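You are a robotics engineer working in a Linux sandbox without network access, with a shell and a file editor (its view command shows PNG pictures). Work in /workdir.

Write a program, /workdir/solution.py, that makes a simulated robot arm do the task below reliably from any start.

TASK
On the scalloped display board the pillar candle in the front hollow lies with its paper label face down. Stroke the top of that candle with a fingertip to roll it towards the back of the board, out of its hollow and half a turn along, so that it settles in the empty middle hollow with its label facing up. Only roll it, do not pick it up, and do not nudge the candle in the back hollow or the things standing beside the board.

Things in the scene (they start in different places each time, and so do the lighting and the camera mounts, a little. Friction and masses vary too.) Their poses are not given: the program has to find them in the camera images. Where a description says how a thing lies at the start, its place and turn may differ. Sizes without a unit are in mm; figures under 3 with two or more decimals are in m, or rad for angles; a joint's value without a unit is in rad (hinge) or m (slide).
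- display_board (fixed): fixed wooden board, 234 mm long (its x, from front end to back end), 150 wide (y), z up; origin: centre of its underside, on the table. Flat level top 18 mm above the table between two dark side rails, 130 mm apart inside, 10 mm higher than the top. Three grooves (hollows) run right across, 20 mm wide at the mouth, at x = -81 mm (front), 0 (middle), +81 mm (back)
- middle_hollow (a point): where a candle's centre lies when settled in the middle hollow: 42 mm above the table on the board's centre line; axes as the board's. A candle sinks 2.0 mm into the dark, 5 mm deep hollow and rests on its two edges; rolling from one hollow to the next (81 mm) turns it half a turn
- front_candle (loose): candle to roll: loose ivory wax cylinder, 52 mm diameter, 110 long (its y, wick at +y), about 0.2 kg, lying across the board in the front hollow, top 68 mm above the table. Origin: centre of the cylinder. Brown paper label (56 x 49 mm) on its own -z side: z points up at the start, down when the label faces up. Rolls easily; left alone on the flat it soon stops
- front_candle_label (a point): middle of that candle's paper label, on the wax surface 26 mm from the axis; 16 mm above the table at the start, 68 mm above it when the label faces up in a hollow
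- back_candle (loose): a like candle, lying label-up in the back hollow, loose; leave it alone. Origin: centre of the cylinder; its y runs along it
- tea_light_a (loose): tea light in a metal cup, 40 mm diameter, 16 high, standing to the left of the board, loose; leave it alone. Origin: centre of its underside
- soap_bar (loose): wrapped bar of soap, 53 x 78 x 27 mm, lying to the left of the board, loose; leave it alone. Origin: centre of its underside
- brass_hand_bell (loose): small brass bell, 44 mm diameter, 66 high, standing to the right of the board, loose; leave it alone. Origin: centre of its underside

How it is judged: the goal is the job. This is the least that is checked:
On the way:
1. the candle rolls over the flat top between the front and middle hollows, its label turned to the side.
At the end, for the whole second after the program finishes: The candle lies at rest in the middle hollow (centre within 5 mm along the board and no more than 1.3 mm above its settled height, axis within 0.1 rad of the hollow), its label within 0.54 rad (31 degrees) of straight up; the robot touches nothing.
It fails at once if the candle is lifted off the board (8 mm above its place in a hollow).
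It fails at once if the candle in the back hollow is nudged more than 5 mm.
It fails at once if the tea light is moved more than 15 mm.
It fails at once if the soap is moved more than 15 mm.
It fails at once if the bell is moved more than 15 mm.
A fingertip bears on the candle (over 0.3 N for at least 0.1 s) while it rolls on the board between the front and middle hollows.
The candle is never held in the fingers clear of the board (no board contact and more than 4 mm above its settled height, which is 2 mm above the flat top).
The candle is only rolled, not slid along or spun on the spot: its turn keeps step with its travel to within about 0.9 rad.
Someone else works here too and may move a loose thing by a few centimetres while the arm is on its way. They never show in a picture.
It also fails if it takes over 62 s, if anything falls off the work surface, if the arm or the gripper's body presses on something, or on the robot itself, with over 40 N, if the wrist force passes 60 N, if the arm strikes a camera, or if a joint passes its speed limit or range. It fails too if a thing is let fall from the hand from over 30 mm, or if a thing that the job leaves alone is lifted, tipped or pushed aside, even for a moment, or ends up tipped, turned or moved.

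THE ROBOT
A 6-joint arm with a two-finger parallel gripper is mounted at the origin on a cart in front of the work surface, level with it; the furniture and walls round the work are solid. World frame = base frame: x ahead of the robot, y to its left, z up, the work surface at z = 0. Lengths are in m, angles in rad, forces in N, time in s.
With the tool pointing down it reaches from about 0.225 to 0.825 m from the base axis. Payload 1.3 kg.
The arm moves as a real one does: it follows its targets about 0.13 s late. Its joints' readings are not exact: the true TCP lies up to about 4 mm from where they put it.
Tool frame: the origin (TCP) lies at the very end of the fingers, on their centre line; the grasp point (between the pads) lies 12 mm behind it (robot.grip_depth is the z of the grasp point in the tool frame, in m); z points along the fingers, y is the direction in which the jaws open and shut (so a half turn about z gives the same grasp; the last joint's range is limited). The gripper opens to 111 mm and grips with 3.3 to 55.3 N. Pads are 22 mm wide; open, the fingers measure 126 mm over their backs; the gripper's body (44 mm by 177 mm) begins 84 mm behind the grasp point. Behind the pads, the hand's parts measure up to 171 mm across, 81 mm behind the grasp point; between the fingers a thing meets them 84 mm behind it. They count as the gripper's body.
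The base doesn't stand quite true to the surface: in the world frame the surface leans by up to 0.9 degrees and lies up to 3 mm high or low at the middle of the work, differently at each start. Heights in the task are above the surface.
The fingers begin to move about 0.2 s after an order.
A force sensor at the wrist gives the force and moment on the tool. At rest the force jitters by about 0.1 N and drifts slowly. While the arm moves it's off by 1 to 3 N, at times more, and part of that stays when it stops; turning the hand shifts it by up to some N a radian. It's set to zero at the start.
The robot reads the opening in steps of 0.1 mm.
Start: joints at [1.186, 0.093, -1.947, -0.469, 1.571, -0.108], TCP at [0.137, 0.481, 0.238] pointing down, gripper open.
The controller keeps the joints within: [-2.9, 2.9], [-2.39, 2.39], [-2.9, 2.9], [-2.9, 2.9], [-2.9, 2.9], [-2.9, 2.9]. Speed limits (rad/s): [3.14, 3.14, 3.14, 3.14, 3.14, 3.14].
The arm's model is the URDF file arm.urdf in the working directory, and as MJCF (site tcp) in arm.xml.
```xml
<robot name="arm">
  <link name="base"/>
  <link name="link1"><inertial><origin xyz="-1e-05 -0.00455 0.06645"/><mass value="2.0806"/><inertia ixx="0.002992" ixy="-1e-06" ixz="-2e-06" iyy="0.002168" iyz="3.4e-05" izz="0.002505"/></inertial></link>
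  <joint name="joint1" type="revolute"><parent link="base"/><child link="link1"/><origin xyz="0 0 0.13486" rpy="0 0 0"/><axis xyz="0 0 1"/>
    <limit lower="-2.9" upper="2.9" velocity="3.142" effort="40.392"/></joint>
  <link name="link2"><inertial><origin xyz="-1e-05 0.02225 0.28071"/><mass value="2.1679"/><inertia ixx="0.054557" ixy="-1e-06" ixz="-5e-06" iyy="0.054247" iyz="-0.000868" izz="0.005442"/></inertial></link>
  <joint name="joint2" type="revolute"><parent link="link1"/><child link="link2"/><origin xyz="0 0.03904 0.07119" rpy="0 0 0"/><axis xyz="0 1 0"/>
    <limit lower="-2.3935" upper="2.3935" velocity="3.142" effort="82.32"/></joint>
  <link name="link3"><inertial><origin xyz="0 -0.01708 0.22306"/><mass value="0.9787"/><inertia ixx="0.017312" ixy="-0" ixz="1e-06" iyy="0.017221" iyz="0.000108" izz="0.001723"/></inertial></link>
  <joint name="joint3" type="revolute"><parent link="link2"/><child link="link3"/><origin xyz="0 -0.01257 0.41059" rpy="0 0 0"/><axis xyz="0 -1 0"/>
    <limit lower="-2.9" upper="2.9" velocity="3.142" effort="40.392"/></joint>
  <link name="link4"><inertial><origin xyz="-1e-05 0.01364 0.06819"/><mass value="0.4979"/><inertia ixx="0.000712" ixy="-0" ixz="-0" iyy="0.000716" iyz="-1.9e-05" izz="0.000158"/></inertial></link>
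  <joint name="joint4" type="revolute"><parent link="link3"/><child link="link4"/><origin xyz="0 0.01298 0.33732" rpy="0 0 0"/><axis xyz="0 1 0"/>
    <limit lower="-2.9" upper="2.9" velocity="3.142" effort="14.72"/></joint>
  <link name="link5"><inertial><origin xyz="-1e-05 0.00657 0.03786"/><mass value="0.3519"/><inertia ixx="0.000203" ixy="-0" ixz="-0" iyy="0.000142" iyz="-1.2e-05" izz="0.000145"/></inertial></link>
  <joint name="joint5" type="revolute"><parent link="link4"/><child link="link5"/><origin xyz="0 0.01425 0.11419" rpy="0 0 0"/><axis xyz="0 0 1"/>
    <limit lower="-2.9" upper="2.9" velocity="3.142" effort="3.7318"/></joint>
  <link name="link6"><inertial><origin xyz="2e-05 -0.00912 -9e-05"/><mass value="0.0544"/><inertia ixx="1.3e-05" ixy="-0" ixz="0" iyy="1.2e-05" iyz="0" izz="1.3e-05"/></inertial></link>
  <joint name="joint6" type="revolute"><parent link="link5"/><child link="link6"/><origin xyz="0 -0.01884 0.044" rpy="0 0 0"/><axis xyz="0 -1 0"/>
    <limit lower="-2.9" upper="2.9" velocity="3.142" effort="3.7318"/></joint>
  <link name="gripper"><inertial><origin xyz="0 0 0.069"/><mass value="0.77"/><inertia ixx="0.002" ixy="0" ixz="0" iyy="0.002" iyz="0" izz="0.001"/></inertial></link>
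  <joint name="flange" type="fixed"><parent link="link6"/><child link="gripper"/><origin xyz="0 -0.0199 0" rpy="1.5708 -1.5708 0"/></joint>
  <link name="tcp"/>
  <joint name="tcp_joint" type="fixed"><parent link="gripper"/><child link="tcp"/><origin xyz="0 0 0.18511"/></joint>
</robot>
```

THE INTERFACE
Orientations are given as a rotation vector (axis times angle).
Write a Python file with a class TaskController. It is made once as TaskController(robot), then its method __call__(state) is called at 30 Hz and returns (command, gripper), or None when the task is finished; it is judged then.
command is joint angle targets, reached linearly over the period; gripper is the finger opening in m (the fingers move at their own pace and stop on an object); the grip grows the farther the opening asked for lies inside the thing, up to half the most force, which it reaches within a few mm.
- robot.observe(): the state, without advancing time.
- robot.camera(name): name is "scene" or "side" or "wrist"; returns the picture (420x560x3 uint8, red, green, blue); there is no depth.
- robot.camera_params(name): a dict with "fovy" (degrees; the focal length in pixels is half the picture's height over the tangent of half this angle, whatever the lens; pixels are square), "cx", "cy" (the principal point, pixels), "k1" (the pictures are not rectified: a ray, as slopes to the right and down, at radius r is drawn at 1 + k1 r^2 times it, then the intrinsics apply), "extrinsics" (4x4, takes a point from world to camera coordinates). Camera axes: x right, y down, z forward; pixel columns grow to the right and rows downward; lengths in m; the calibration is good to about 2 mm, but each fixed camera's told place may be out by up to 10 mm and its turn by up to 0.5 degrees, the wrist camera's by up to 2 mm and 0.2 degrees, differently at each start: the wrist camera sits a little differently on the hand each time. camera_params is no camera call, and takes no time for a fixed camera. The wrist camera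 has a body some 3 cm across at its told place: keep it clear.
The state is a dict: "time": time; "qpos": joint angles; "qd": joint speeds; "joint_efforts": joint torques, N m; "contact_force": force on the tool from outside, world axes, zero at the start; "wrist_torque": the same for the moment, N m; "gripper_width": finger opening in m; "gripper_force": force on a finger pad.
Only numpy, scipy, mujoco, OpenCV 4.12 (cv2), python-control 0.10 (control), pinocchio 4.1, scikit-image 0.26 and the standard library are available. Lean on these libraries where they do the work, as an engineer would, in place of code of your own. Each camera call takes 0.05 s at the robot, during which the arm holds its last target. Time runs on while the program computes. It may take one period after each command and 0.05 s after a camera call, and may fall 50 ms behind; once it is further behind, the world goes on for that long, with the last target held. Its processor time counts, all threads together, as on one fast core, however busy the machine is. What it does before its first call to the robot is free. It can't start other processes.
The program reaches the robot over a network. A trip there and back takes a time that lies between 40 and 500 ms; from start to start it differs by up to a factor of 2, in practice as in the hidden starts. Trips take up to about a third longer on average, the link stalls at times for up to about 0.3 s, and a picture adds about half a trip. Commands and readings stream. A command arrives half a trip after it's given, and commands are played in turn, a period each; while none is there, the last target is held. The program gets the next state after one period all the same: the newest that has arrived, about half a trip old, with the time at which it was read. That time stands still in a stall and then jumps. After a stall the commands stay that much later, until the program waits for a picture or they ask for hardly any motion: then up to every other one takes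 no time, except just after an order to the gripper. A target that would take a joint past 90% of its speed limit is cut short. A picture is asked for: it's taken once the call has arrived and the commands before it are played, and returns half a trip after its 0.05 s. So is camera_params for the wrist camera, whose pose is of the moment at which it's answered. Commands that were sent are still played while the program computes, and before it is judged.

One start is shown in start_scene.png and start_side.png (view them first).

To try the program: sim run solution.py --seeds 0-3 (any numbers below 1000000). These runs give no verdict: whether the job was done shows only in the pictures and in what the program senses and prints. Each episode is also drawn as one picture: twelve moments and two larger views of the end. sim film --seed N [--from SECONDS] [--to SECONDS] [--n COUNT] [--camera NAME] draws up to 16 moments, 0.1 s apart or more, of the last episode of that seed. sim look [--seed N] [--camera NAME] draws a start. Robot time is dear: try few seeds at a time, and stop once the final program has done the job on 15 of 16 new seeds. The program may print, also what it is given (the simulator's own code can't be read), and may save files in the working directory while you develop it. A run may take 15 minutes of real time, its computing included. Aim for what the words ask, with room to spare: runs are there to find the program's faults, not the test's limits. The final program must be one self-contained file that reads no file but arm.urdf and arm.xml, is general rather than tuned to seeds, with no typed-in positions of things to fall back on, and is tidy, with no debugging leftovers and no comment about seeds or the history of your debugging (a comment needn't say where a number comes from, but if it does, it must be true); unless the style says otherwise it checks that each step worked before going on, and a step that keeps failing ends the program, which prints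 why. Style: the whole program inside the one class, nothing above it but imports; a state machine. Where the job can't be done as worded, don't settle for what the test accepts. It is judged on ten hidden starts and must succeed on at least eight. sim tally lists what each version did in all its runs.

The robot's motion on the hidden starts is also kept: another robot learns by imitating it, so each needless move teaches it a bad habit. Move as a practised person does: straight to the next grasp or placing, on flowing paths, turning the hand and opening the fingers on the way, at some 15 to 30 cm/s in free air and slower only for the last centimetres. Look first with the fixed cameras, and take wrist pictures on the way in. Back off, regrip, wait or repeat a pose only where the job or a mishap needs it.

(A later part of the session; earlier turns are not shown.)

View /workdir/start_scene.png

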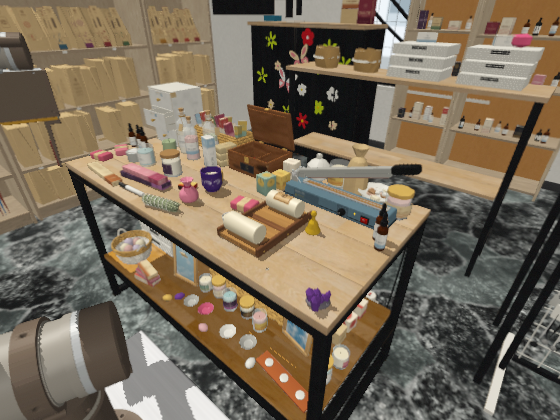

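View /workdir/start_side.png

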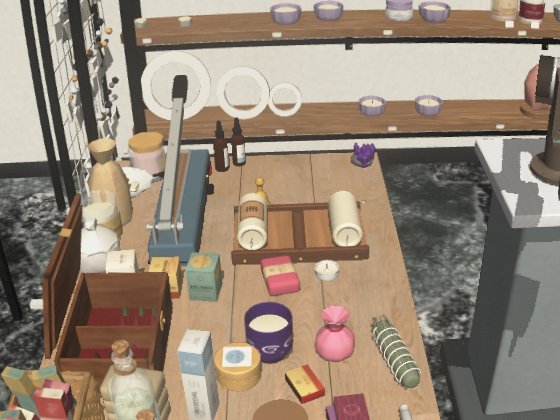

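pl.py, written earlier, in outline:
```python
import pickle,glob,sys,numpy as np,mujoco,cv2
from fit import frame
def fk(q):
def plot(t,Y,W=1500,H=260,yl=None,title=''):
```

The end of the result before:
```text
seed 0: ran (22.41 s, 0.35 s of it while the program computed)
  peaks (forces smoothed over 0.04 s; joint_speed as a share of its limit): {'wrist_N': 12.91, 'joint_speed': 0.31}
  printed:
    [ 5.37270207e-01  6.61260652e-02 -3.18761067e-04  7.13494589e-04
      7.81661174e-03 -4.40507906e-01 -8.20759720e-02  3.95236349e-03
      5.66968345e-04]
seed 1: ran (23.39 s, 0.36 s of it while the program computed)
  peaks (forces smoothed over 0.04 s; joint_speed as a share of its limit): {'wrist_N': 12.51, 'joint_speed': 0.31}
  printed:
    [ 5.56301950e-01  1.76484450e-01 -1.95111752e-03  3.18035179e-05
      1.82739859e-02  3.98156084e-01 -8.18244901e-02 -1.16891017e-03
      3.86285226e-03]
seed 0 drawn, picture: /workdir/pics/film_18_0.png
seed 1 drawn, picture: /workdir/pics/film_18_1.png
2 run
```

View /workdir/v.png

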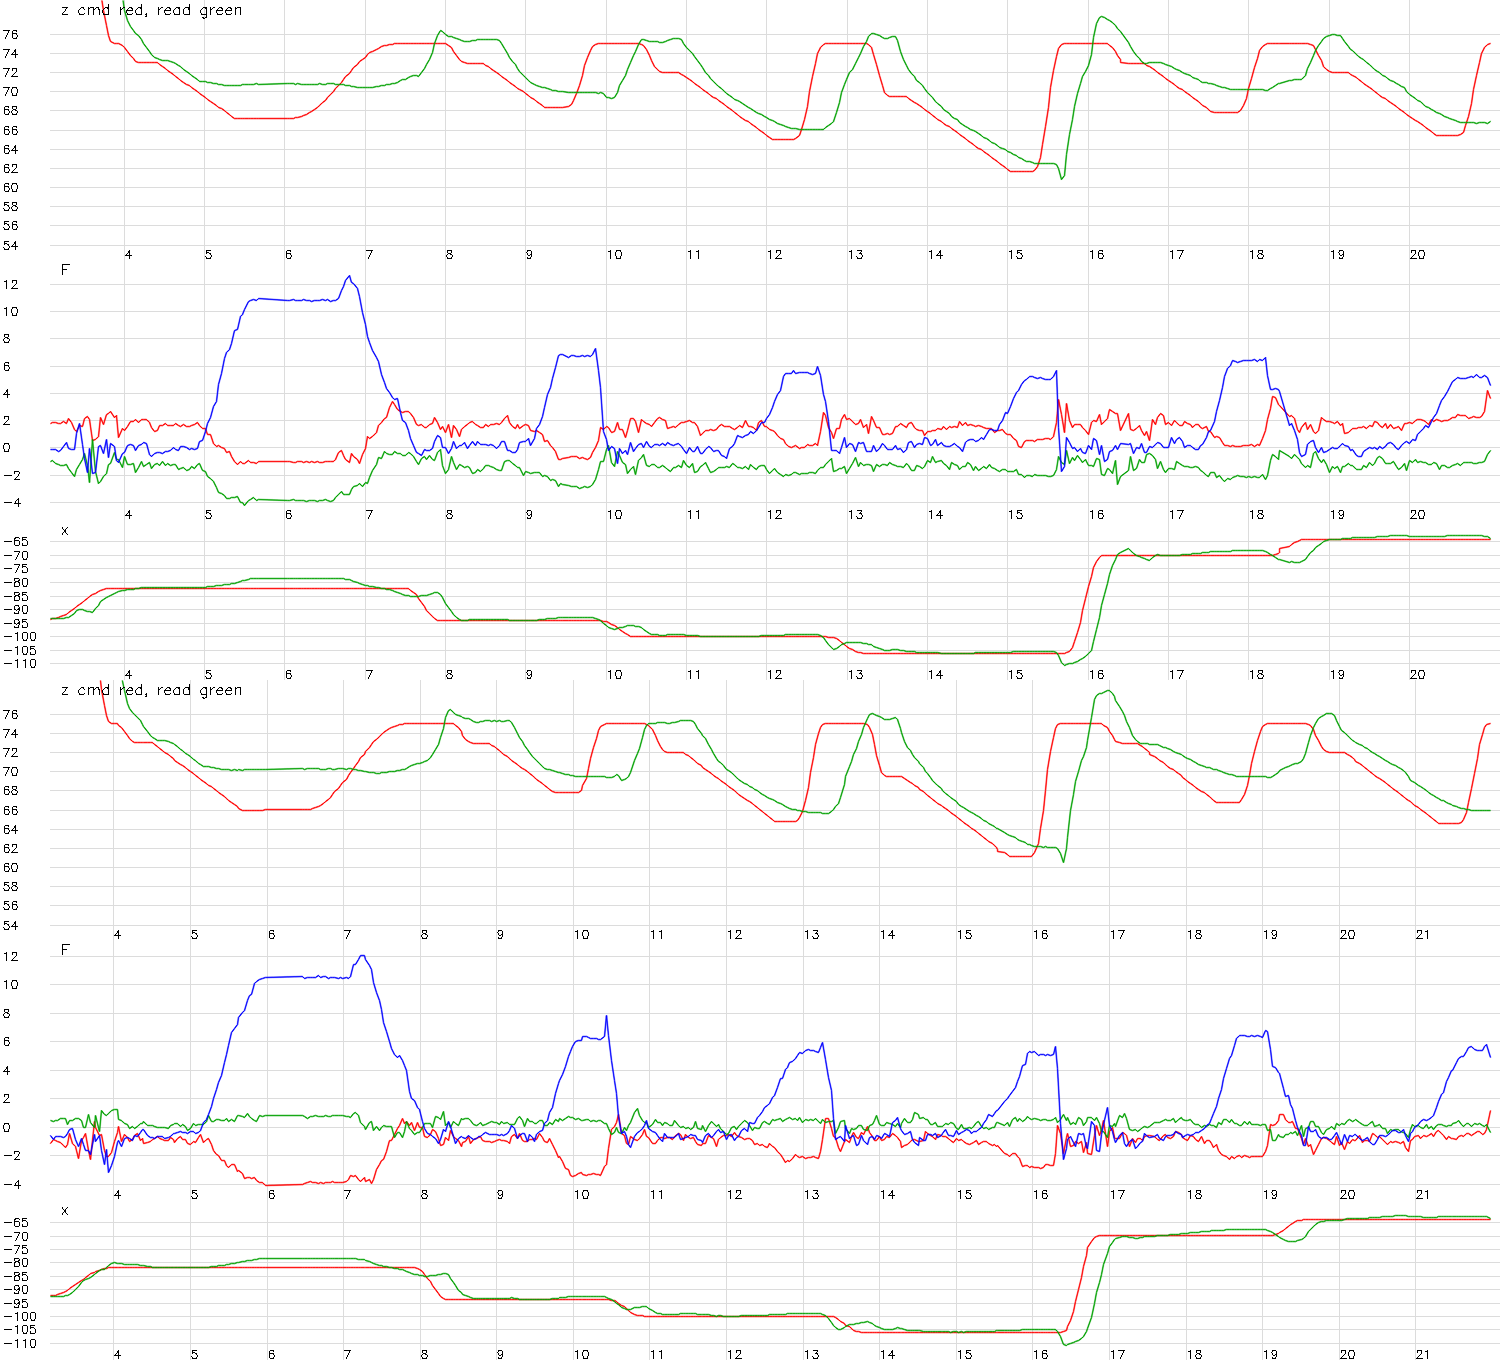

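```bash
cd /workdir; cat > j.py <<'E'
from pl import *
np.set_printoptions(precision=4,suppress=True,linewidth=150)
f=sorted(glob.glob('d/e2_*'))[0]
t,P,C,F,D=load(f);L=D['log'];q=np.array([l[0]['qpos'] for l in L]);c=np.array([l[1] for l in L]);k=(t>10)&(t<18)
out=[plot(t[k],[(c[k,j]-c[k,j].mean())*1e3,(q[k,j]-c[k,j].mean())*1e3],title='j%d'%(j+1)) for j in range(4)]
cv2.imwrite('v.png',np.vstack(out))
for f in sorted(glob.glob('d/e1_*')):
  for n,im,cp,st,_ in pickle.load(open(f,'rb'))['pics'][1:4]:
    T=np.eye(4);T[:3,3]=fk(st['qpos']);T[:3,:3]=d.site_xmat[0].reshape(3,3)
    print((np.linalg.inv(T)@np.linalg.inv(cp['extrinsics']))[:3,3],st['qd'])
E
python3 j.py
```

View /workdir/v.png

```text
[ 0.0729  0.0231 -0.1647] [ 0.0004  0.0021  0.0033 -0.001   0.0016  0.0005]
[ 0.0727  0.0232 -0.1644] [ 0.0012 -0.0004 -0.0127 -0.0032 -0.0003 -0.0002]
[ 0.0728  0.023  -0.1647] [ 0.0051 -0.0001 -0.0017 -0.0016 -0.0004  0.0004]
[ 0.0729  0.0231 -0.1647] [ 0.0002  0.0056  0.004  -0.0011  0.0024  0.0017]
[ 0.0727  0.0233 -0.1644] [-0.0003  0.0004 -0.0152 -0.0037  0.0005 -0.0003]
[ 0.0727  0.023  -0.1647] [ 0.0076  0.0003 -0.0015 -0.0029  0.0004  0.0001]
[ 0.073   0.0232 -0.1647] [-0.0005  0.0038  0.0048 -0.0011  0.0034  0.001 ]
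[ 0.0725  0.0231 -0.1643] [ 0.0001 -0.0001 -0.013  -0.004  -0.0004  0.0001]
[ 0.0728  0.0234 -0.1646] [-0.0065  0.0003 -0.0011 -0.0028 -0.0003 -0.0002]
[ 0.0729  0.0231 -0.1646] [-0.0003  0.004   0.0039 -0.0009  0.0021 -0.0002]
[ 0.0727  0.0233 -0.1644] [-0.0009  0.0001 -0.0123 -0.0036  0.0008  0.0005]
[ 0.0727  0.023  -0.1646] [-0.0071  0.0023  0.0011 -0.0018  0.0957 -0.0001]
```

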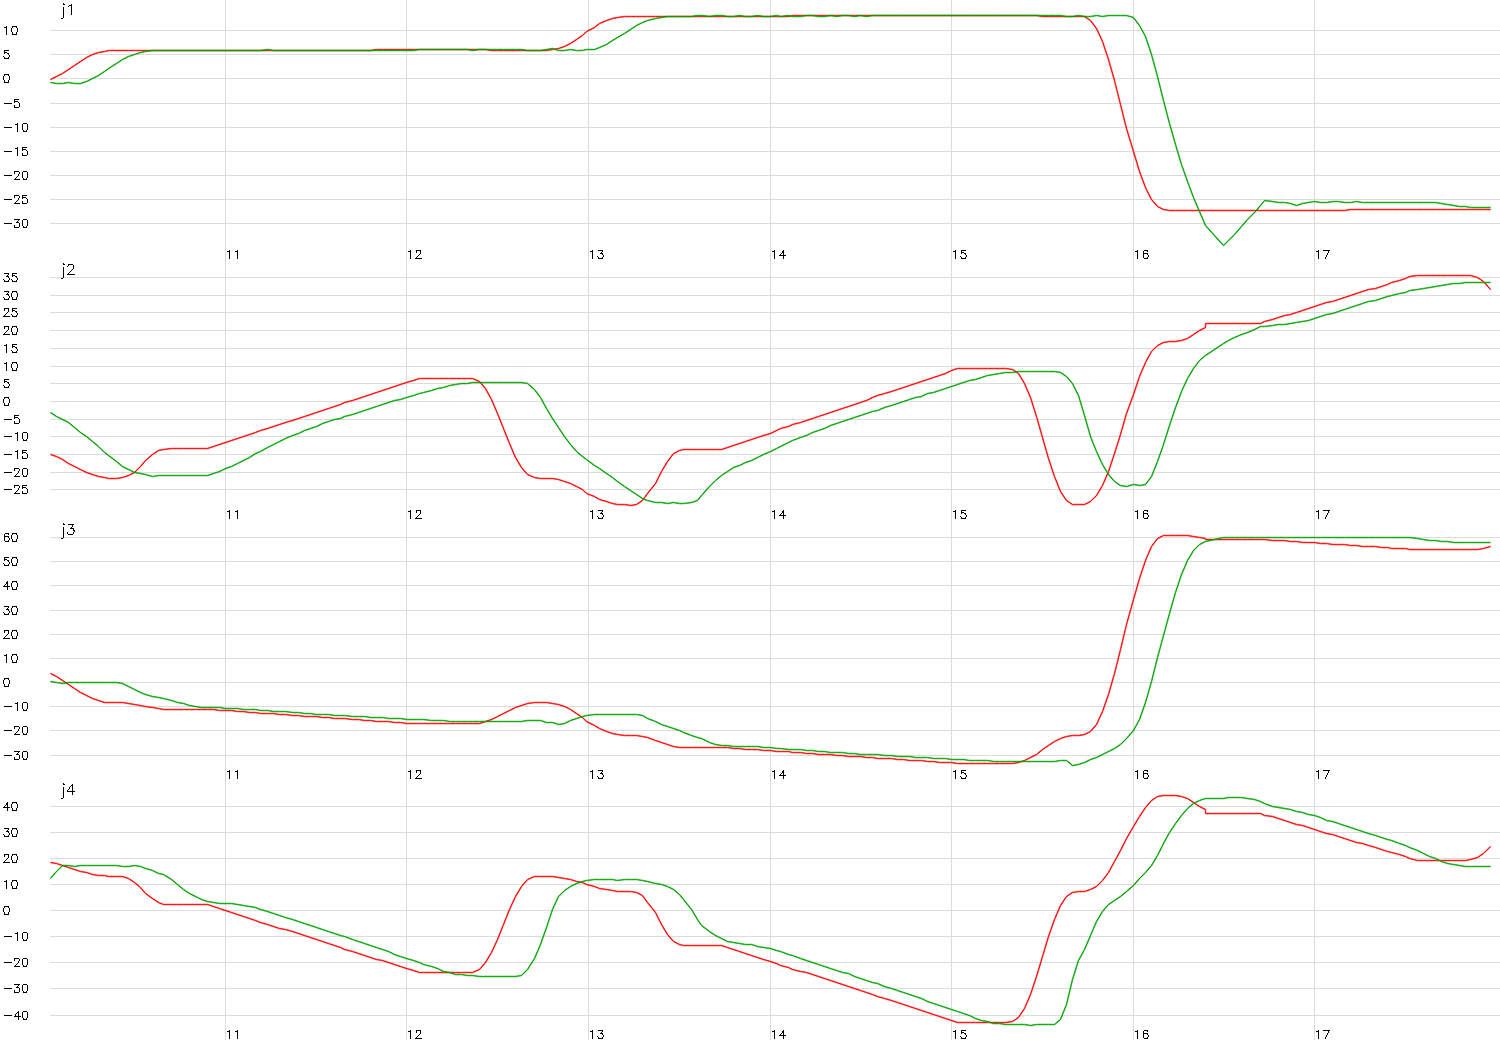

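```bash
cd /workdir; cat > solution.py <<'E'
import cv2
import mujoco
import numpy as np
from scipy.ndimage import gaussian_filter1d
from scipy.optimize import least_squares
from scipy.spatial.transform import Rotation


class TaskController:
    """Rolls the front candle into the middle hollow by stroking its top.

    A fingertip that does not slip is carried round with the wax, so it stays
    near the top for only a quarter turn: the job takes two strokes.

        locate -> approach -> find_board -> inspect -> reach -> touch -> stroke
                                             |   ^                         |
                                            end  +------- release <--------+

    Each state is a method that returns the next state. A state may queue TCP
    poses, which are played, one a period, before the next state runs.
    Board coordinates: x towards the back, y to the left, z up from the table.
    """

    DT = 1 / 30
    RADIUS = 0.026          # candle
    BOARD_TOP = 0.018
    PITCH = 0.081           # from one hollow to the next
    MOUTH = 0.010           # half the width of a hollow
    TIP = 0.0055            # half the length of the fingertip's flat
    FINGER_GAP = 0.001

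    LOOK_FROM = (-0.095, 0.0, 0.14)
    LONGEST_ROLL = 0.048    # candle travel in one stroke
    STANDOFF = 0.006        # the slow part of a touch starts this far above the wax
    TOUCH_SPEED = 0.012
    TOUCH_FORCE = 2.0
    PRESS_FORCE = 6.0
    FORCE_LIMIT = 25.0
    STIFFNESS = 3000.0      # of the arm, vertically, N/m
    FORCE_GAIN = 1.5        # 1/s
    MAX_STROKES = 6
    MAX_LOOKS = 3
    TIME_LIMIT = 55.0

    def __init__(self, robot):
        self.robot = robot
        self.model = mujoco.MjModel.from_xml_path("arm.xml")
        self.data = mujoco.MjData(self.model)
        self.template_points, self.template_looks = self.board_template()
        self.state = self.locate
        self.sensed = None
        self.q = None               # last joint targets
        self.queue = []             # TCP poses still to be played
        self.board = None           # x, y, z, roll, pitch, yaw in the world
        self.candle = np.array([-self.PITCH, 0.0, 0.0])     # x, y, yaw on the board
        self.height_error = 0.0     # felt height of the wax less its seen height
        self.strokes = 0
        self.bad_looks = 0

    def __call__(self, state):
        self.sensed = state
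        if self.q is None:
            self.q = np.array(state["qpos"])
        if state["time"] > self.TIME_LIMIT:
            self.queue, self.state = [], self.stop("out of time")
        while not self.queue:
            if self.state is None:
                return None
            self.state = self.state()
        self.q = self.inverse(*self.queue.pop(0))
        return self.q, self.FINGER_GAP

    # ------------------------------------------------------------------ states

    def locate(self):
        """Find the board roughly, with the fixed cameras."""
        found = []
        for name in ("side", "scene"):
            view = self.robot.camera(name), self.robot.camera_params(name)
            if found:
                score, pose = self.match_board(view, found[0], (0.05, 0.05, 0.17))
            else:
                score, pose = self.match_board(view, (0.525, 0, 0), (0.3, 0.36, 1.05))
            if score > 0.72:
                found.append(pose)
        if not found:
            return self.look_again(self.locate, "the fixed cameras do not show the board")
        x, y, yaw = np.mean(found, axis=0)
        self.board = np.array([x, y, 0, 0, 0, yaw])
        self.bad_looks = 0
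        return self.approach

    def approach(self):
        """Swing over the clutter and come down above the front candle."""
        start, goal = self.target(), np.array(self.LOOK_FROM)
        over = np.array([goal[0], goal[1], max(start[2], goal[2])])
        self.glide([over, goal], 0.5 + np.linalg.norm(goal - start) / 0.3)
        self.hold(0.1)
        return self.find_board

    def find_board(self):
        """Measure the board and the candle with the wrist camera."""
        view = self.wrist_view()
        score, (x, y, yaw) = self.match_board(view, self.board[[0, 1, 5]], (0.04, 0.04, 0.17))
        if score < 0.5 or not self.measure(view, np.array([x, y, 0, 0, 0, yaw]), first=True):
            return self.look_again(self.find_board, "the wrist camera does not show the board")
        return self.plan_stroke(view)

    def inspect(self):
        """See where the last stroke has left the candle."""
        view = self.wrist_view()
        if not self.measure(view, self.board, first=False):
            return self.look_again(self.inspect, "the wrist camera does not show the candle")
        return self.plan_stroke(view)

    def plan_stroke(self, view):
        """Finish if the candle is home, or share what is left among equal strokes."""
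        self.bad_looks = 0
        x, _, yaw = self.candle
        print(f"candle at {x * 1000:.1f} mm from the middle hollow, skew {yaw:.3f} rad")
        if abs(x) < 0.004 and abs(yaw) < 0.07:
            tilt = self.label_tilt(view)
            if tilt is None or abs(tilt) > 0.5:
                return self.stop("the candle is in the middle hollow, but its label is not up")
            print(f"done: the label is {tilt:.2f} rad from straight up")
            return None
        if self.strokes == self.MAX_STROKES:
            return self.stop("stroking does not bring the candle into the middle hollow")
        self.strokes += 1
        self.roll = -x / np.ceil(abs(x) / self.LONGEST_ROLL)
        return self.reach

    def reach(self):
        """Bring the fingertip to just above where the stroke begins."""
        start = self.target()
        goal = self.stroke_point(0) + [0, 0, self.height_error + self.STANDOFF]
        over = np.array([goal[0], goal[1], (start[2] + goal[2]) / 2])
        self.glide([over, goal], 0.25 + np.linalg.norm(goal - start) / 0.15, self.TOUCH_SPEED)
        self.free_forces = [self.sensed["contact_force"][2]]
        return self.touch

    def touch(self):
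        """Go down slowly until the wax is felt."""
        wax = self.stroke_point(0)[2]
        height = self.to_board(self.forward(self.sensed["qpos"])[0])[2]
        if self.load() > self.TOUCH_FORCE and height < wax + 0.008:
            self.height_error = height - wax
            self.offset = self.target()[2] - wax
            self.tick = 0
            return self.stroke
        if self.target()[2] < wax - 0.012:
            print("the candle was not felt where it was seen")
            return self.release
        self.free_forces.append(self.sensed["contact_force"][2])
        self.send(self.target() - [0, 0, self.TOUCH_SPEED * self.DT])
        return self.touch

    def stroke(self):
        """Follow the rolling wax, keeping a light press on it."""
        if self.load() > self.FORCE_LIMIT:
            print("the candle resists")
            return self.release
        ticks = round((0.7 + abs(self.roll) / 0.04) / self.DT)
        self.tick += 1
        self.offset += self.FORCE_GAIN * self.DT * (self.load() - self.PRESS_FORCE) / self.STIFFNESS
        self.offset = max(self.offset, self.height_error - 0.007)
        self.send(self.stroke_point(self.ease(self.tick / ticks)) + [0, 0, self.offset])
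        return self.stroke if self.tick < ticks else self.release

    def release(self):
        """Lift off the wax and arc back over it, to where the camera sees the candle."""
        start = self.target()
        top = self.BOARD_TOP + 2 * self.RADIUS + self.height_error
        behind = self.candle[0] + self.roll - 0.02
        self.glide([[start[0], start[1], top + 0.012], [start[0], start[1], top + 0.03],
                    [behind, start[1], top + 0.022]], 1.1)
        self.hold(0.1)
        return self.inspect

    def look_again(self, state, reason):
        self.bad_looks += 1
        if self.bad_looks == self.MAX_LOOKS:
            return self.stop(reason)
        self.hold(0.3)
        return state

    @staticmethod
    def stop(reason):
        print("giving up:", reason)
        return None

    # ---------------------------------------------------------- rolling geometry

    def axis_height(self, x):
        """Height of the candle's axis at x: in a hollow it pivots on the nearer edge."""
        from_hollow = abs((x + self.PITCH / 2) % self.PITCH - self.PITCH / 2)
        return self.BOARD_TOP + np.sqrt(self.RADIUS ** 2 - max(self.MOUTH - from_hollow, 0) ** 2)

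    def stroke_point(self, share):
        """TCP position after this share of the stroke, if nothing slips.

        The tip's leading edge rides up with the wax, its flat rolls over the
        top, and its trailing edge rides down the other side.
        """
        x = self.candle[0] + self.roll * share
        arc = self.roll * (share - 0.5)
        flat = np.clip(arc, -self.TIP, self.TIP)
        angle = (arc - flat) / self.RADIUS
        return np.array([x + flat + self.RADIUS * np.sin(angle), self.candle[1],
                         self.axis_height(x) + self.RADIUS * np.cos(angle)])

    def load(self):
        """Upward force on the fingertip, over the sensor's reading in free air."""
        return self.sensed["contact_force"][2] - np.median(self.free_forces)

    # ------------------------------------------------------------------ motion

    def forward(self, q):
        self.data.qpos[:] = q
        mujoco.mj_kinematics(self.model, self.data)
        return self.data.site_xpos[0].copy(), self.data.site_xmat[0].reshape(3, 3).copy()

    def inverse(self, position, rotation):
        q, jacobian = self.q.copy(), np.zeros((6, 6))
        for _ in range(3):
            p, r = self.forward(q)
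            mujoco.mj_comPos(self.model, self.data)
            mujoco.mj_jacSite(self.model, self.data, jacobian[:3], jacobian[3:], 0)
            error = np.r_[position - p, Rotation.from_matrix(rotation @ r.T).as_rotvec()]
            q += np.linalg.solve(jacobian.T @ jacobian + 1e-5 * np.eye(6), jacobian.T @ error)
        return q

    @staticmethod
    def axes(board):
        return Rotation.from_euler("xyz", board[3:6]).as_matrix()

    def to_board(self, point):
        return (point - self.board[:3]) @ self.axes(self.board)

    def to_world(self, point):
        return self.board[:3] + self.axes(self.board) @ point

    def target(self):
        """The last commanded TCP position, on the board."""
        return self.to_board(self.forward(self.q)[0])

    def hand_rotation(self):
        """Fingers down, side by side across the board, wrist camera ahead of them."""
        return self.axes(self.board) @ np.diag([1.0, -1.0, -1.0])

    @staticmethod
    def ease(u):
        return u ** 3 * (10 - 15 * u + 6 * u * u)

    def send(self, point):
        self.queue.append((self.to_world(point), self.hand_rotation()))

    def hold(self, duration):
        pose = self.queue[-1] if self.queue else self.forward(self.q)
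        self.queue += [pose] * round(duration / self.DT)

    def glide(self, controls, duration, end_speed=0.0):
        """Queue a Bezier curve from the last target, turning the hand on the way."""
        curve = np.array([self.target(), *controls])[None]
        s = np.linspace(0, 1, 100)[:, None, None]
        while curve.shape[1] > 1:
            curve = (1 - s) * curve[:, :-1] + s * curve[:, 1:]
        curve = curve[:, 0]
        length = np.r_[0, np.cumsum(np.linalg.norm(np.diff(curve, axis=0), axis=1))]
        start = self.forward(self.q)[1]
        turn = Rotation.from_matrix(self.hand_rotation() @ start.T).as_rotvec()
        for u in np.linspace(0, 1, round(duration / self.DT) + 1)[1:]:
            along = length[-1] * self.ease(u) - end_speed * duration * u ** 3 * (1 - u) * (4 - 3 * u)
            point = np.array([np.interp(along, length, c) for c in curve.T])
            rotation = Rotation.from_rotvec(turn * self.ease(u)).as_matrix() @ start
            self.queue.append((self.to_world(point), rotation))

    # ------------------------------------------------------------------ vision

    def wrist_view(self):
        return self.robot.camera("wrist"), self.robot.camera_params("wrist")

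    @staticmethod
    def project(points, view):
        image, lens = view
        world_to_camera = np.asarray(lens["extrinsics"], points.dtype)
        p = points @ world_to_camera[:3, :3].T + world_to_camera[:3, 3]
        u, v = p[..., 0] / p[..., 2], p[..., 1] / p[..., 2]
        focal = float(image.shape[0] / 2 / np.tan(np.radians(lens["fovy"]) / 2))
        scale = focal * (1 + float(lens["k1"]) * np.minimum(u * u + v * v, 1))
        return np.stack([u * scale + float(lens["cx"]), v * scale + float(lens["cy"])], -1)

    @staticmethod
    def sample(maps, pixels):
        return cv2.remap(maps, pixels.astype(np.float32), None, cv2.INTER_LINEAR,
                         borderMode=cv2.BORDER_REPLICATE)

    @staticmethod
    def board_template():
        """Points on and round the laid board, with their normalised redness and log brightness."""
        wax, label, wood = (0.01, 5.3), (0.12, 5.0), (0.14, 4.95)
        groove, rail, table = (0.16, 4.5), (0.17, 4.3), (0.07, 5.1)
        rows = []
        for y in (-42, -21, 0, 21, 42):
            rows += [(-96, y, 50, *wax), (-81, y, 66, *wax), (-66, y, 50, *wax),
                     (-24, y, 18, *wood), (0, y, 16, *groove), (24, y, 18, *wood)]
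        for side in (-1, 1):
            rows += [(x, 44 * side, z, *wax) for x, z in ((66, 50), (81, 62), (96, 50))]
            rows += [(81, 18 * side, 68, *label)]
            rows += [(x, 70 * side, 26, *rail) for x in (-40, -20, 0, 20, 40)]
            rows += [(x, 100 * side, 0, *table) for x in (-90, 90)]
        rows += [(-140, y, 0, *table) for y in (-50, 0, 50)]
        rows = np.array(rows, np.float32)
        looks = rows[:, 3:] - rows[:, 3:].mean(0)
        return rows[:, :3] / 1000, looks / np.linalg.norm(looks, axis=0)

    def match_board(self, view, centre, span):
        """Best correlation with the template, and its x, y, yaw: a coarse grid, then a fine one."""
        rgb = view[0].astype(np.float32) + 4
        redness = np.clip((rgb[..., 0] - rgb[..., 1]) / (rgb[..., 0] + rgb[..., 1]), -0.05, 0.22)
        maps = np.dstack([redness, np.log((rgb[..., 0] + rgb[..., 1] + rgb[..., 2]) / 3)])
        _, centre = self.search_grid(cv2.GaussianBlur(maps, (0, 0), 1.5), view,
                                     centre, span, (0.01, 0.01, 0.17))
        return self.search_grid(maps, view, centre, (0.015, 0.015, 0.18), (0.003, 0.003, 0.03))

    def search_grid(self, maps, view, centre, span, step):
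        xs, ys, yaws = (c + np.arange(-s, s + 1e-6, d) for c, s, d in zip(centre, span, step))
        places = np.stack(np.meshgrid(xs, ys, [0]), -1).reshape(-1, 1, 3).astype(np.float32)
        best = (-np.inf, None)
        for yaw in yaws:
            turned = Rotation.from_euler("z", yaw).apply(self.template_points).astype(np.float32)
            seen = self.sample(maps, self.project(places + turned, view))
            score = 0
            for channel, noise in enumerate((0.002, 0.1)):
                values = seen[..., channel]
                spread = np.sqrt(values.var(1) * values.shape[1] + noise)
                score = score + values @ self.template_looks[:, channel] / spread / 2
            i = score.argmax()
            if score[i] > best[0]:
                best = (score[i], np.array([*places[i, 0, :2], yaw]))
        return best

    @staticmethod
    def edge_maps(image):
        """One map each for rails, hollow and candle; each rises from the part outwards.

        Rails and candle go by the ratio of red to blue, which shadows hardly change.
        """
        log = np.log(image.astype(np.float32) + 10)
        warmth = log[..., 0] - log[..., 2]
        return np.dstack([-warmth, log[..., 1], warmth])

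    def on_candle(self, candle, angle, along, radius):
        """Board points at an angle from the candle's top (positive to the back), and their normals."""
        x, y, yaw = candle
        angle, along = np.broadcast_arrays(angle, along)
        normal = np.stack([np.sin(angle) * np.cos(yaw), np.sin(angle) * np.sin(yaw), np.cos(angle)], -1)
        axis = np.array([-np.sin(yaw), np.cos(yaw), 0])
        return [x, y, self.axis_height(x)] + radius * normal + along[..., None] * axis, normal

    def facing(self, board, candle, view):
        """The angle on the candle that faces the camera, and the half angle that is in sight."""
        rotation, shift = np.split(np.asarray(view[1]["extrinsics"])[:3], [3], axis=1)
        eye = (-rotation.T @ shift[:, 0] - board[:3]) @ self.axes(board)
        x, y, yaw = candle
        ahead = (eye[0] - x) * np.cos(yaw) + (eye[1] - y) * np.sin(yaw)
        above = eye[2] - self.axis_height(x)
        return np.arctan2(ahead, above), np.arccos(self.RADIUS / np.hypot(ahead, above))

    def outline(self, pose, view):
        """World points on the edges in sight, their outward directions and their edge maps."""
        board, candle = pose[:6], pose[6:]
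        middle, half = self.facing(board, candle, view)
        parts = []
        for s in (-1, 1):
            rail = np.linspace([-0.11, s * 0.0745, 0.027], [0.11, s * 0.0745, 0.027], 23)
            mouth = np.linspace([s * self.MOUTH, -0.055, self.BOARD_TOP],
                                [s * self.MOUTH, 0.055, self.BOARD_TOP], 14)
            flank, normal = self.on_candle(candle, middle + s * half,
                                           np.linspace(-0.047, 0.047, 16), self.RADIUS)
            end, _ = self.on_candle(candle, middle + np.linspace(-0.8, 0.8, 8), s * 0.0545, 0.0245)
            parts += [(rail, (0, s, 0), 0), (flank, normal, 2), (end, (0, s, 0), 2), (mouth, (s, 0, 0), 1)]
        axes = self.axes(board)
        return (np.vstack([p for p, _, _ in parts]) @ axes.T + board[:3],
                np.vstack([np.broadcast_to(n, p.shape) for p, n, _ in parts]) @ axes.T,
                np.concatenate([np.full(len(p), kind) for p, _, kind in parts]))

    def scan_for_candle(self, maps, view, board):
        """The x along the board at which the picture looks most like wax between wood."""
        xs = np.arange(-0.1, 0.03, 0.002)
        along = np.array([-0.047, -0.042, -0.036, 0.036, 0.042, 0.047])
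        points = []
        for x in xs:
            middle, half = self.facing(board, (x, 0, 0), view)
            angles = middle + half * np.array([-1, -0.5, 0, 0.5, 1])[:, None]
            inner = self.on_candle((x, 0, 0), angles, along, self.RADIUS - 0.003)[0]
            outer = self.on_candle((x, 0, 0), angles[[0, -1]], along, self.RADIUS + 0.003)[0]
            points.append(np.vstack([inner, outer]).reshape(-1, 3))
        pixels = self.project(np.array(points) @ self.axes(board).T + board[:3], view)
        warmth = np.clip(self.sample(maps, pixels)[..., 2], 0.1, 0.8)
        return xs[np.argmax(warmth[:, 30:].mean(1) - warmth[:, :30].mean(1))]

    def measure(self, view, board, first):
        """Fit board and candle to the edges in a wrist picture. True if the fit is sound."""
        maps = self.edge_maps(view[0])
        prior = np.r_[board, self.scan_for_candle(maps, view, board), self.candle[1], 0]
        board_spread = [0.02, 0.02, 0.005, 0.008, 0.008, 0.1] if first else [0.0005] * 3 + [0.002] * 3
        spread = np.r_[board_spread, 0.01, 0.01, 0.1]
        pose = prior
        for reach in (10, 5, 3):
            points, outward, kinds = self.outline(pose, view)
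            pixels = self.project(points, view)
            normals = self.project(points + 0.001 * outward, view) - pixels
            normals /= np.linalg.norm(normals, axis=1, keepdims=True)
            steps = np.arange(-reach - 2, reach + 2.01, 0.25)
            profiles = self.sample(maps, pixels[:, None] + steps[:, None] * normals[:, None])
            slopes = gaussian_filter1d(profiles[np.arange(len(kinds)), :, kinds], 3, order=1)[:, 8:-8]
            edges = pixels + steps[8:-8][slopes.argmax(1), None] * normals
            in_sight = np.all((pixels > 3) & (pixels < (556, 330)), axis=1)
            # The candle hides the middle hollow once it is near.
            in_sight &= (kinds != 1) | (pose[6] < -0.055)
            used = in_sight & (slopes.max(1) > 0.012)

            def residuals(trial):
                misses = ((self.project(self.outline(trial, view)[0], view) - edges) * normals).sum(1)
                return np.r_[misses[used], (trial - prior) / spread]

            fit = least_squares(residuals, pose, loss="cauchy", f_scale=reach / 4,
                                x_scale=spread, max_nfev=6)
            pose = fit.x
        on_edge = np.zeros(len(kinds), bool)
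        on_edge[used] = np.abs(fit.fun[:used.sum()]) < 1.5
        self.quality = [on_edge[kinds == kind].mean() for kind in (0, 2)]
        if self.quality[0] < 0.3 or self.quality[1] < 0.5:
            return False
        self.board, self.candle = pose[:6], pose[6:]
        return True

    def label_tilt(self, view):
        """Angle of the label from straight up, or None if no label shows."""
        middle, half = self.facing(self.board, self.candle, view)
        angles = middle + np.linspace(-0.9, 0.9, 61) * half
        along = np.array([-0.022, -0.018, 0.018, 0.022, -0.044, -0.038, 0.038, 0.044])
        points = self.on_candle(self.candle, angles[:, None], along, self.RADIUS)[0]
        pixels = self.project(points @ self.axes(self.board).T + self.board[:3], view)
        warmth = self.sample(self.edge_maps(view[0]), pixels)[..., 2]
        paper = np.median(warmth[:, :4], axis=1) - np.median(warmth[:, 4:], axis=1) > 0.15
        if paper.mean() < 0.2:
            return None
        tilts = np.arange(-2, 2, 0.02)
        agreement = ((np.abs(angles - tilts[:, None]) < 0.0245 / self.RADIUS) == paper).sum(1)
        return tilts[agreement == agreement.max()].mean()
E
cat > wrap.txt <<'E'

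import pickle, time
_Base=TaskController
class TaskController(_Base):
    def __init__(s,r):
        super().__init__(r); s.log=[]; s.pics=[]; s.last=None
    def measure(s,view,board,first):
        t=time.process_time(); c0=s.candle.copy()
        ok=super().measure(view,board,first); s.pics.append((view,board.copy(),first,c0,s.board.copy(),s.candle.copy()))
        print('t %.2f'%s.sensed['time'],ok,np.round(s.quality,2),np.round(s.board*1e3,1),np.round(s.candle*1e3,1),'herr %.1f'%(s.height_error*1e3),'cpu %.2f'%(time.process_time()-t))
        return ok
    def match_board(s,*a):
        r=super().match_board(*a); print('match %.2f'%r[0],np.round(r[1],3)); return r
    def __call__(s,st):
        r=super().__call__(st)
        if r is None: pickle.dump(dict(log=s.log,pics=s.pics,p=s.board),open('/workdir/d/s_%d_%d.pkl'%(time.time()*1000,s.board[0]*1e3),'wb'))
        else: s.log.append((st,s.q.copy(),s.state.__name__))
        return r
E
cat > w.py <<'E'
import pickle,glob,sys,cv2,numpy as np
from solution import TaskController
T=TaskController(None);rows=[]
for f in sorted(glob.glob('d/s_*'))[-int(sys.argv[1]):]:
    row=[]
    for view,_,_,_,b,c in pickle.load(open(f,'rb'))['pics'][:4]:
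        v=view[0].copy()
        for a in T.project(T.outline(np.r_[b,c],view)[0],view):cv2.circle(v,tuple(np.round(a).astype(int)),1,(0,0,255),-1)
        row.append(v[:320,80:440])
    rows.append(np.hstack(row+[row[0]*0]*(4-len(row))))
cv2.imwrite('w.png',np.vstack(rows)[...,::-1])
E
cat solution.py wrap.txt > dev.py; sim run dev.py --seeds 0-1; python3 pl.py s 2; python3 w.py 2
```

View /workdir/v.png

View /workdir/w.png

```text
seed 0: ran (13.01 s, 0.27 s of it while the program computed)
  peaks (forces smoothed over 0.04 s; joint_speed as a share of its limit): {'wrist_N': 12.5, 'joint_speed': 0.34}
  printed:
    match 0.96 [ 0.542  0.084 -0.4  ]
    match 0.94 [ 0.546  0.07  -0.46 ]
    match 0.94 [ 0.528  0.067 -0.46 ]
    t 2.59 True [0.83 1.  ] [ 5.334e+02  6.780e+01  1.100e+00 -0.000e+00  2.000e-01 -4.408e+02] [-77.6   4.3   2.2] herr 0.0 cpu 0.04
    candle at -77.6 mm from the middle hollow, skew 0.002 rad
    t 7.09 True [0.89 0.81] [ 5.334e+02  6.810e+01  2.800e+00 -0.000e+00  3.000e-01 -4.407e+02] [-42.9   1.7 -13.5] herr 0.8 cpu 0.04
    candle at -42.9 mm from the middle hollow, skew -0.013 rad
    t 11.43 True [0.93 0.98] [ 5.334e+02  6.970e+01  2.600e+00 -0.000e+00  3.000e-01 -4.412e+02] [ 3.9 -0.  -0.9] herr 0.6 cpu 0.04
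    candle at 3.9 mm from the middle hollow, skew -0.001 rad
    done: the label is -0.02 rad from straight up
seed 1: ran (28.47 s, 0.38 s of it while the program computed)
  peaks (forces smoothed over 0.04 s; joint_speed as a share of its limit): {'wrist_N': 14.79, 'joint_speed': 0.33}
  printed:
    match 0.95 [0.555 0.18  0.31 ]
    match 0.82 [0.565 0.18  0.37 ]
    match 0.95 [0.566 0.177 0.4  ]
    t 2.59 True [0.78 0.98] [566.1 180.5  -0.7  -0.   -0.  397.7] [-91.3  -0.7   0.8] herr 0.0 cpu 0.04
    candle at -91.3 mm from the middle hollow, skew 0.001 rad
    t 7.29 True [0.87 0.81] [ 5.653e+02  1.806e+02  6.000e-01 -1.000e-01  8.900e+00  3.979e+02] [-52.4  -1.5  -2.6] herr 1.9 cpu 0.05
    candle at -52.4 mm from the middle hollow, skew -0.003 rad
    t 11.53 True [0.93 0.94] [ 5.652e+02  1.794e+02  6.000e-01 -2.000e-01  9.200e+00  3.969e+02] [-30.6  -1.5  -2.9] herr 0.1 cpu 0.04
    candle at -30.6 mm from the middle hollow, skew -0.003 rad
    t 15.70 True [0.89 0.92] [ 5.652e+02  1.795e+02  0.000e+00 -1.000e-01  9.000e+00  3.964e+02] [-9.9 -1.7  0.5] herr -0.1 cpu 0.04
    candle at -9.9 mm from the middle hollow, skew 0.001 rad
    t 19.48 True [0.87 0.9 ] [ 5.652e+02  1.796e+02 -0.000e+00 -1.000e-01  8.700e+00  3.963e+02] [-9.9 -1.8  2.1] herr -1.0 cpu 0.04
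    candle at -9.9 mm from the middle hollow, skew 0.002 rad
    t 23.11 True [0.87 0.9 ] [ 5.653e+02  1.796e+02 -0.000e+00  1.000e-01  8.300e+00  3.963e+02] [-10.   -1.8   1.1] herr -0.8 cpu 0.03
    candle at -10.0 mm from the middle hollow, skew 0.001 rad
    t 26.74 True [0.89 0.9 ] [ 5.654e+02  1.797e+02 -1.000e-01  1.000e-01  8.000e+00  3.962e+02] [-10.1  -1.7   2.6] herr -0.9 cpu 0.04
    candle at -10.1 mm from the middle hollow, skew 0.003 rad
    giving up: stroking does not bring the candle into the middle hollow
seed 0 drawn, picture: /workdir/pics/film_20_0.png
seed 1 drawn, picture: /workdir/pics/film_20_1.png
2 run
```

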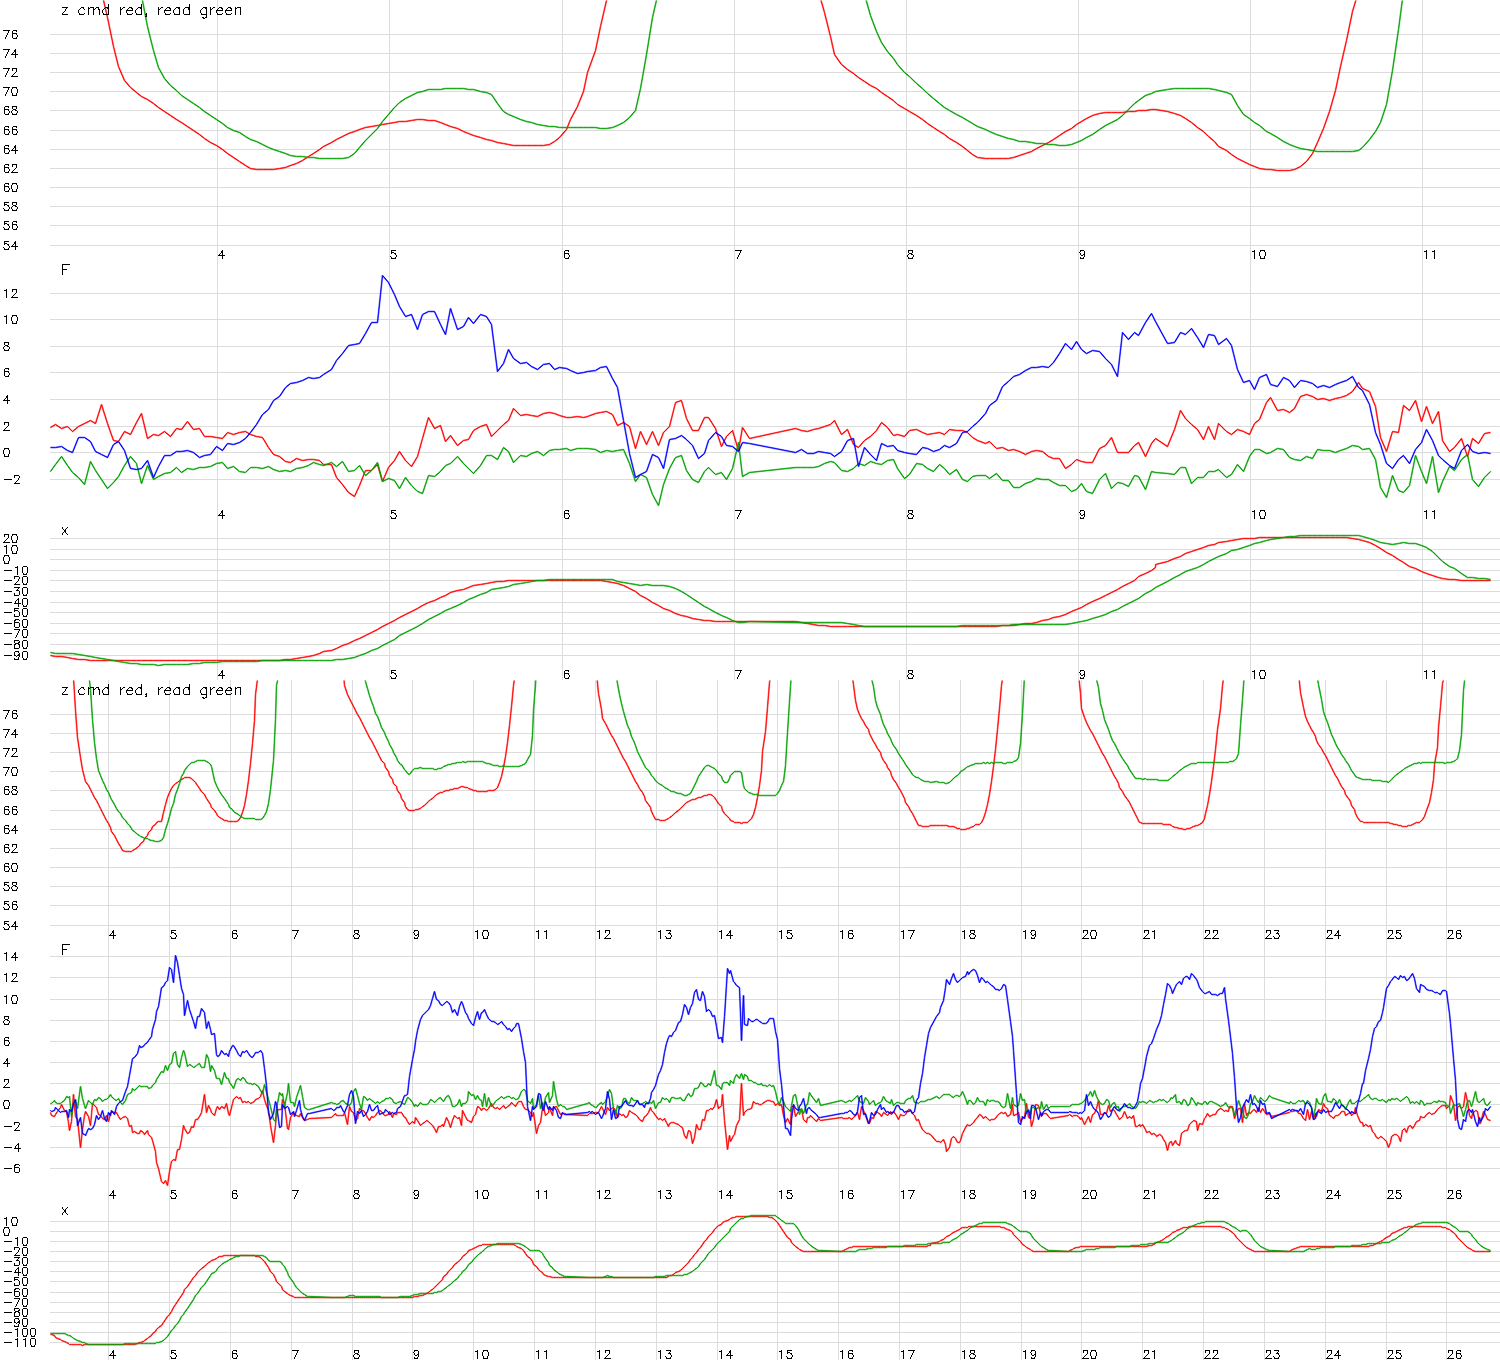

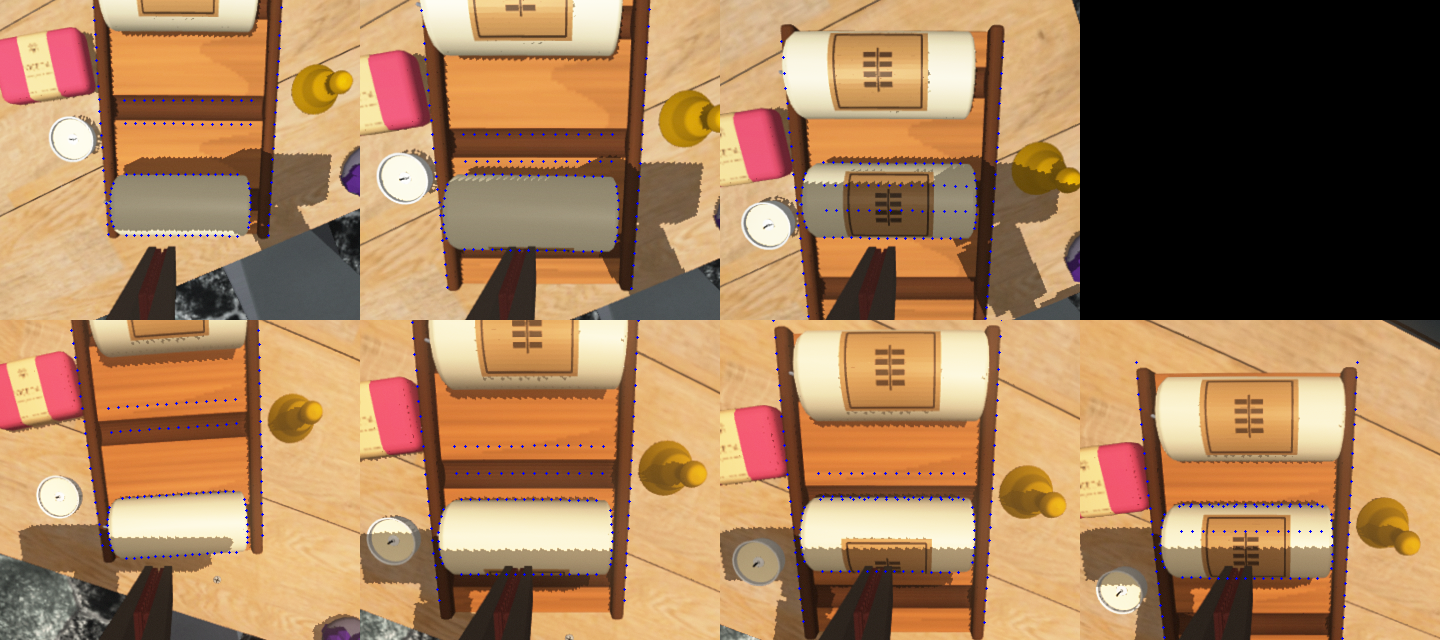

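```bash
cd /workdir; python3 - <<'E'
s=open('solution.py').read()
a=s.index("\n            def residuals(trial):"); b=s.index("        self.board, self.candle = pose[:6], pose[6:]")
s=s[:a]+'''
            def misses(trial):
                return ((self.project(self.outline(trial, view)[0], view) - edges) * normals).sum(1)

            # Reweighted least squares about this pose, so that stray edges count for little.
            miss, jacobian = misses(pose), approx_fprime(pose, misses, 1e-6)
            step, weights = np.zeros(len(pose)), used * 1.0
            for _ in range(8):
                step = np.linalg.solve(jacobian.T * weights @ jacobian + np.diag(spread ** -2.0),
                                       (prior - pose) / spread ** 2 - jacobian.T @ (weights * miss))
                weights = used / (1 + ((miss + jacobian @ step) / (reach / 4)) ** 2)
            pose = pose + step
        on_edge = used & (np.abs(misses(pose)) < 1.5)
        rails, hollow, candle = self.quality = [on_edge[kinds == kind].mean() for kind in range(3)]
        if rails < 0.3 or candle < 0.5 or (first and hollow < 0.3):
            return False
'''+s[b:]
s=s.replace("import least_squares","import approx_fprime").replace("for reach in (10, 5, 3):","for reach in (12, 6, 3):").replace("step, weights = np.zeros(len(pose)), used * 1.0","weights = used * 1.0")
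open('solution.py','w').write(s)
E
sed -i 's/^import pickle, time/import pickle, time\nnp.set_printoptions(suppress=True,linewidth=200)/' wrap.txt
cat > off.py <<'E'
import pickle,glob,sys,cv2,numpy as np
from solution import TaskController
np.set_printoptions(suppress=True,linewidth=200,precision=1)
def rep(T,view,ok):
    p=np.r_[T.board,T.candle];P,N,K=T.outline(p,view);uv=T.project(P,view);n=T.project(P+.001*N,view)-uv;sc=np.linalg.norm(n,axis=1);n/=sc[:,None]
    t=np.arange(-5,5.01,.125);pr=T.sample(T.edge_maps(view[0]),uv[:,None]+t[:,None]*n[:,None])[np.arange(len(K)),:,K]
    from scipy.ndimage import gaussian_filter1d as g
    e=t[g(pr,6,order=1).argmax(1)]/sc
    print(ok,np.round(np.array(T.quality)*100),p*1e3,np.array([np.median(x) for x in np.split(e,np.cumsum([23,16,8,14]*2)[:-1])]))
for f in sorted(glob.glob('d/e1_*')):
    D=pickle.load(open(f,'rb'));T=TaskController(None)
    for i,(_,im,c,st,_) in enumerate(D['pics'][1:4]):
        v=(im,c)
        if i==0: s,(x,y,a)=T.match_board(v,D['p'],(.04,.04,.17));b=np.array([x,y,0,0,0,a])
        rep(T,v,T.measure(v,b,True))
for f in sorted(glob.glob('d/s_*'))[-int(sys.argv[1]):]:
    T=TaskController(None);print(f)
    for v,b,first,*_ in pickle.load(open(f,'rb'))['pics'][:4]:
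        rep(T,v,T.measure(v,b if first else T.board,first))
E
python3 off.py 2
```

```text
True [ 85. 100.  98.] [568.8 208.7  -0.8  -1.   -3.9  69.3 -81.2  -0.9  -8.6] [-0.1 -0.1  0.2  0.6 -0.1  0.   0.3  0.6]
True [78. 93. 96.] [567.9 208.4  -1.5  -0.8  -5.6  69.2 -81.4  -0.9  -2.1] [ 0.  -0.1  0.1  0.8 -0.1 -0.1  0.2  0.6]
True [67. 96. 92.] [568.7 209.2  -0.9  -1.3  -8.3  69.6 -81.4  -1.   -2.4] [ 0.  -0.3  0.1  0.8 -0.1 -0.1  0.1  0.6]
True [ 89. 100. 100.] [ 537.2   66.1    2.4    0.7    3.3 -440.8  -81.3    4.5    0.1] [-0.1  0.   0.4  0.5 -0.1  0.   0.4  0.5]
True [ 80. 100.  98.] [ 536.1   66.     1.8    1.5    2.9 -440.7  -81.4    4.4    2.6] [-0.1  0.   0.3  0.6 -0.2  0.   0.5  0.5]
True [ 72. 100.  98.] [ 537.    66.6    2.8    1.3    2.  -441.6  -81.4    4.2    2.2] [-0.2 -0.1  0.3  0.7 -0.3 -0.1  0.3  0.4]
True [ 85. 100.  98.] [556.4 176.4   0.6   0.1   4.6 398.2 -80.9  -0.9   2.5] [ 0.   0.1  0.1  0.5 -0.1  0.   0.4  0.6]
True [ 83. 100.  94.] [554.8 175.9  -0.2  -0.4   7.  398.  -80.9  -0.8  -0.1] [-0.1  0.1  0.2  0.4 -0.2  0.   0.5  0.7]
True [ 70. 100.  94.] [556.4 175.9   0.5  -0.1   7.2 397.3 -81.4  -0.9   1.1] [-0.1  0.1  0.2  0.9 -0.1  0.1  0.3  0.3]
True [ 91. 100.  94.] [ 538.9  166.1   -1.     0.1   -0.2 -377.   -81.3    2.1    1.5] [-0.1 -0.2  0.3  0.5 -0.1 -0.1  0.7  0.5]
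True [ 83. 100.  96.] [ 537.8  165.8   -1.5    0.4   -0.8 -376.3  -81.4    2.2    5. ] [-0.1 -0.3  0.7  0.6 -0.1 -0.2  0.9  0.5]
True [ 74. 100.  83.] [ 537.8  168.9   -1.2    1.     2.1 -375.9  -81.5    2.     5.4] [-0.1 -0.2  0.7  0.7 -0.2 -0.1  0.4  0.4]
d/s_1799219304954_533.pkl
True [ 83. 100.  98.] [ 536.6   66.3    1.5    0.8    2.6 -441.   -81.3    4.4    2.3] [-0.1  0.1  0.3  0.5 -0.2  0.   0.4  0.5]
True [87.  0. 81.] [ 536.7   66.5    2.4    1.1    2.8 -440.9  -46.8    1.8  -14. ] [ 0.  -1.1  0.4  0.7  0.1  0.   0.4  0.5]
True [89.  0. 98.] [ 537.4   67.7    2.7    1.1    2.7 -440.9   -0.9    0.2   -2.1] [-0.2  0.1  0.2 -1.   0.   0.1  0.2 -2.2]
d/s_1799219313456_565.pkl
True [ 80. 100.  98.] [556.  176.3  -0.6  -0.7   6.4 398.1 -80.9  -0.8   0.4] [-0.1  0.1  0.2  0.4 -0.2  0.1  0.6  0.6]
True [89.  0. 79.] [555.9 176.6   0.3  -0.5   7.1 397.6 -42.2  -1.4  -1.8] [0.  0.3 0.4 0.9 0.  0.1 0.2 0.5]
True [98.  0. 94.] [556.2 175.7   0.5  -0.5   7.5 396.9 -20.8  -1.5  -2.9] [-0.1  0.3  0.3 -2.4 -0.2  0.1  0.3  0.4]
True [89.  0. 90.] [556.2 175.7   0.5  -0.5   7.7 396.5  -0.5  -1.6  -0.3] [-0.1  0.   0.2 -2.6 -0.1  0.1  0.3  2. ]
```

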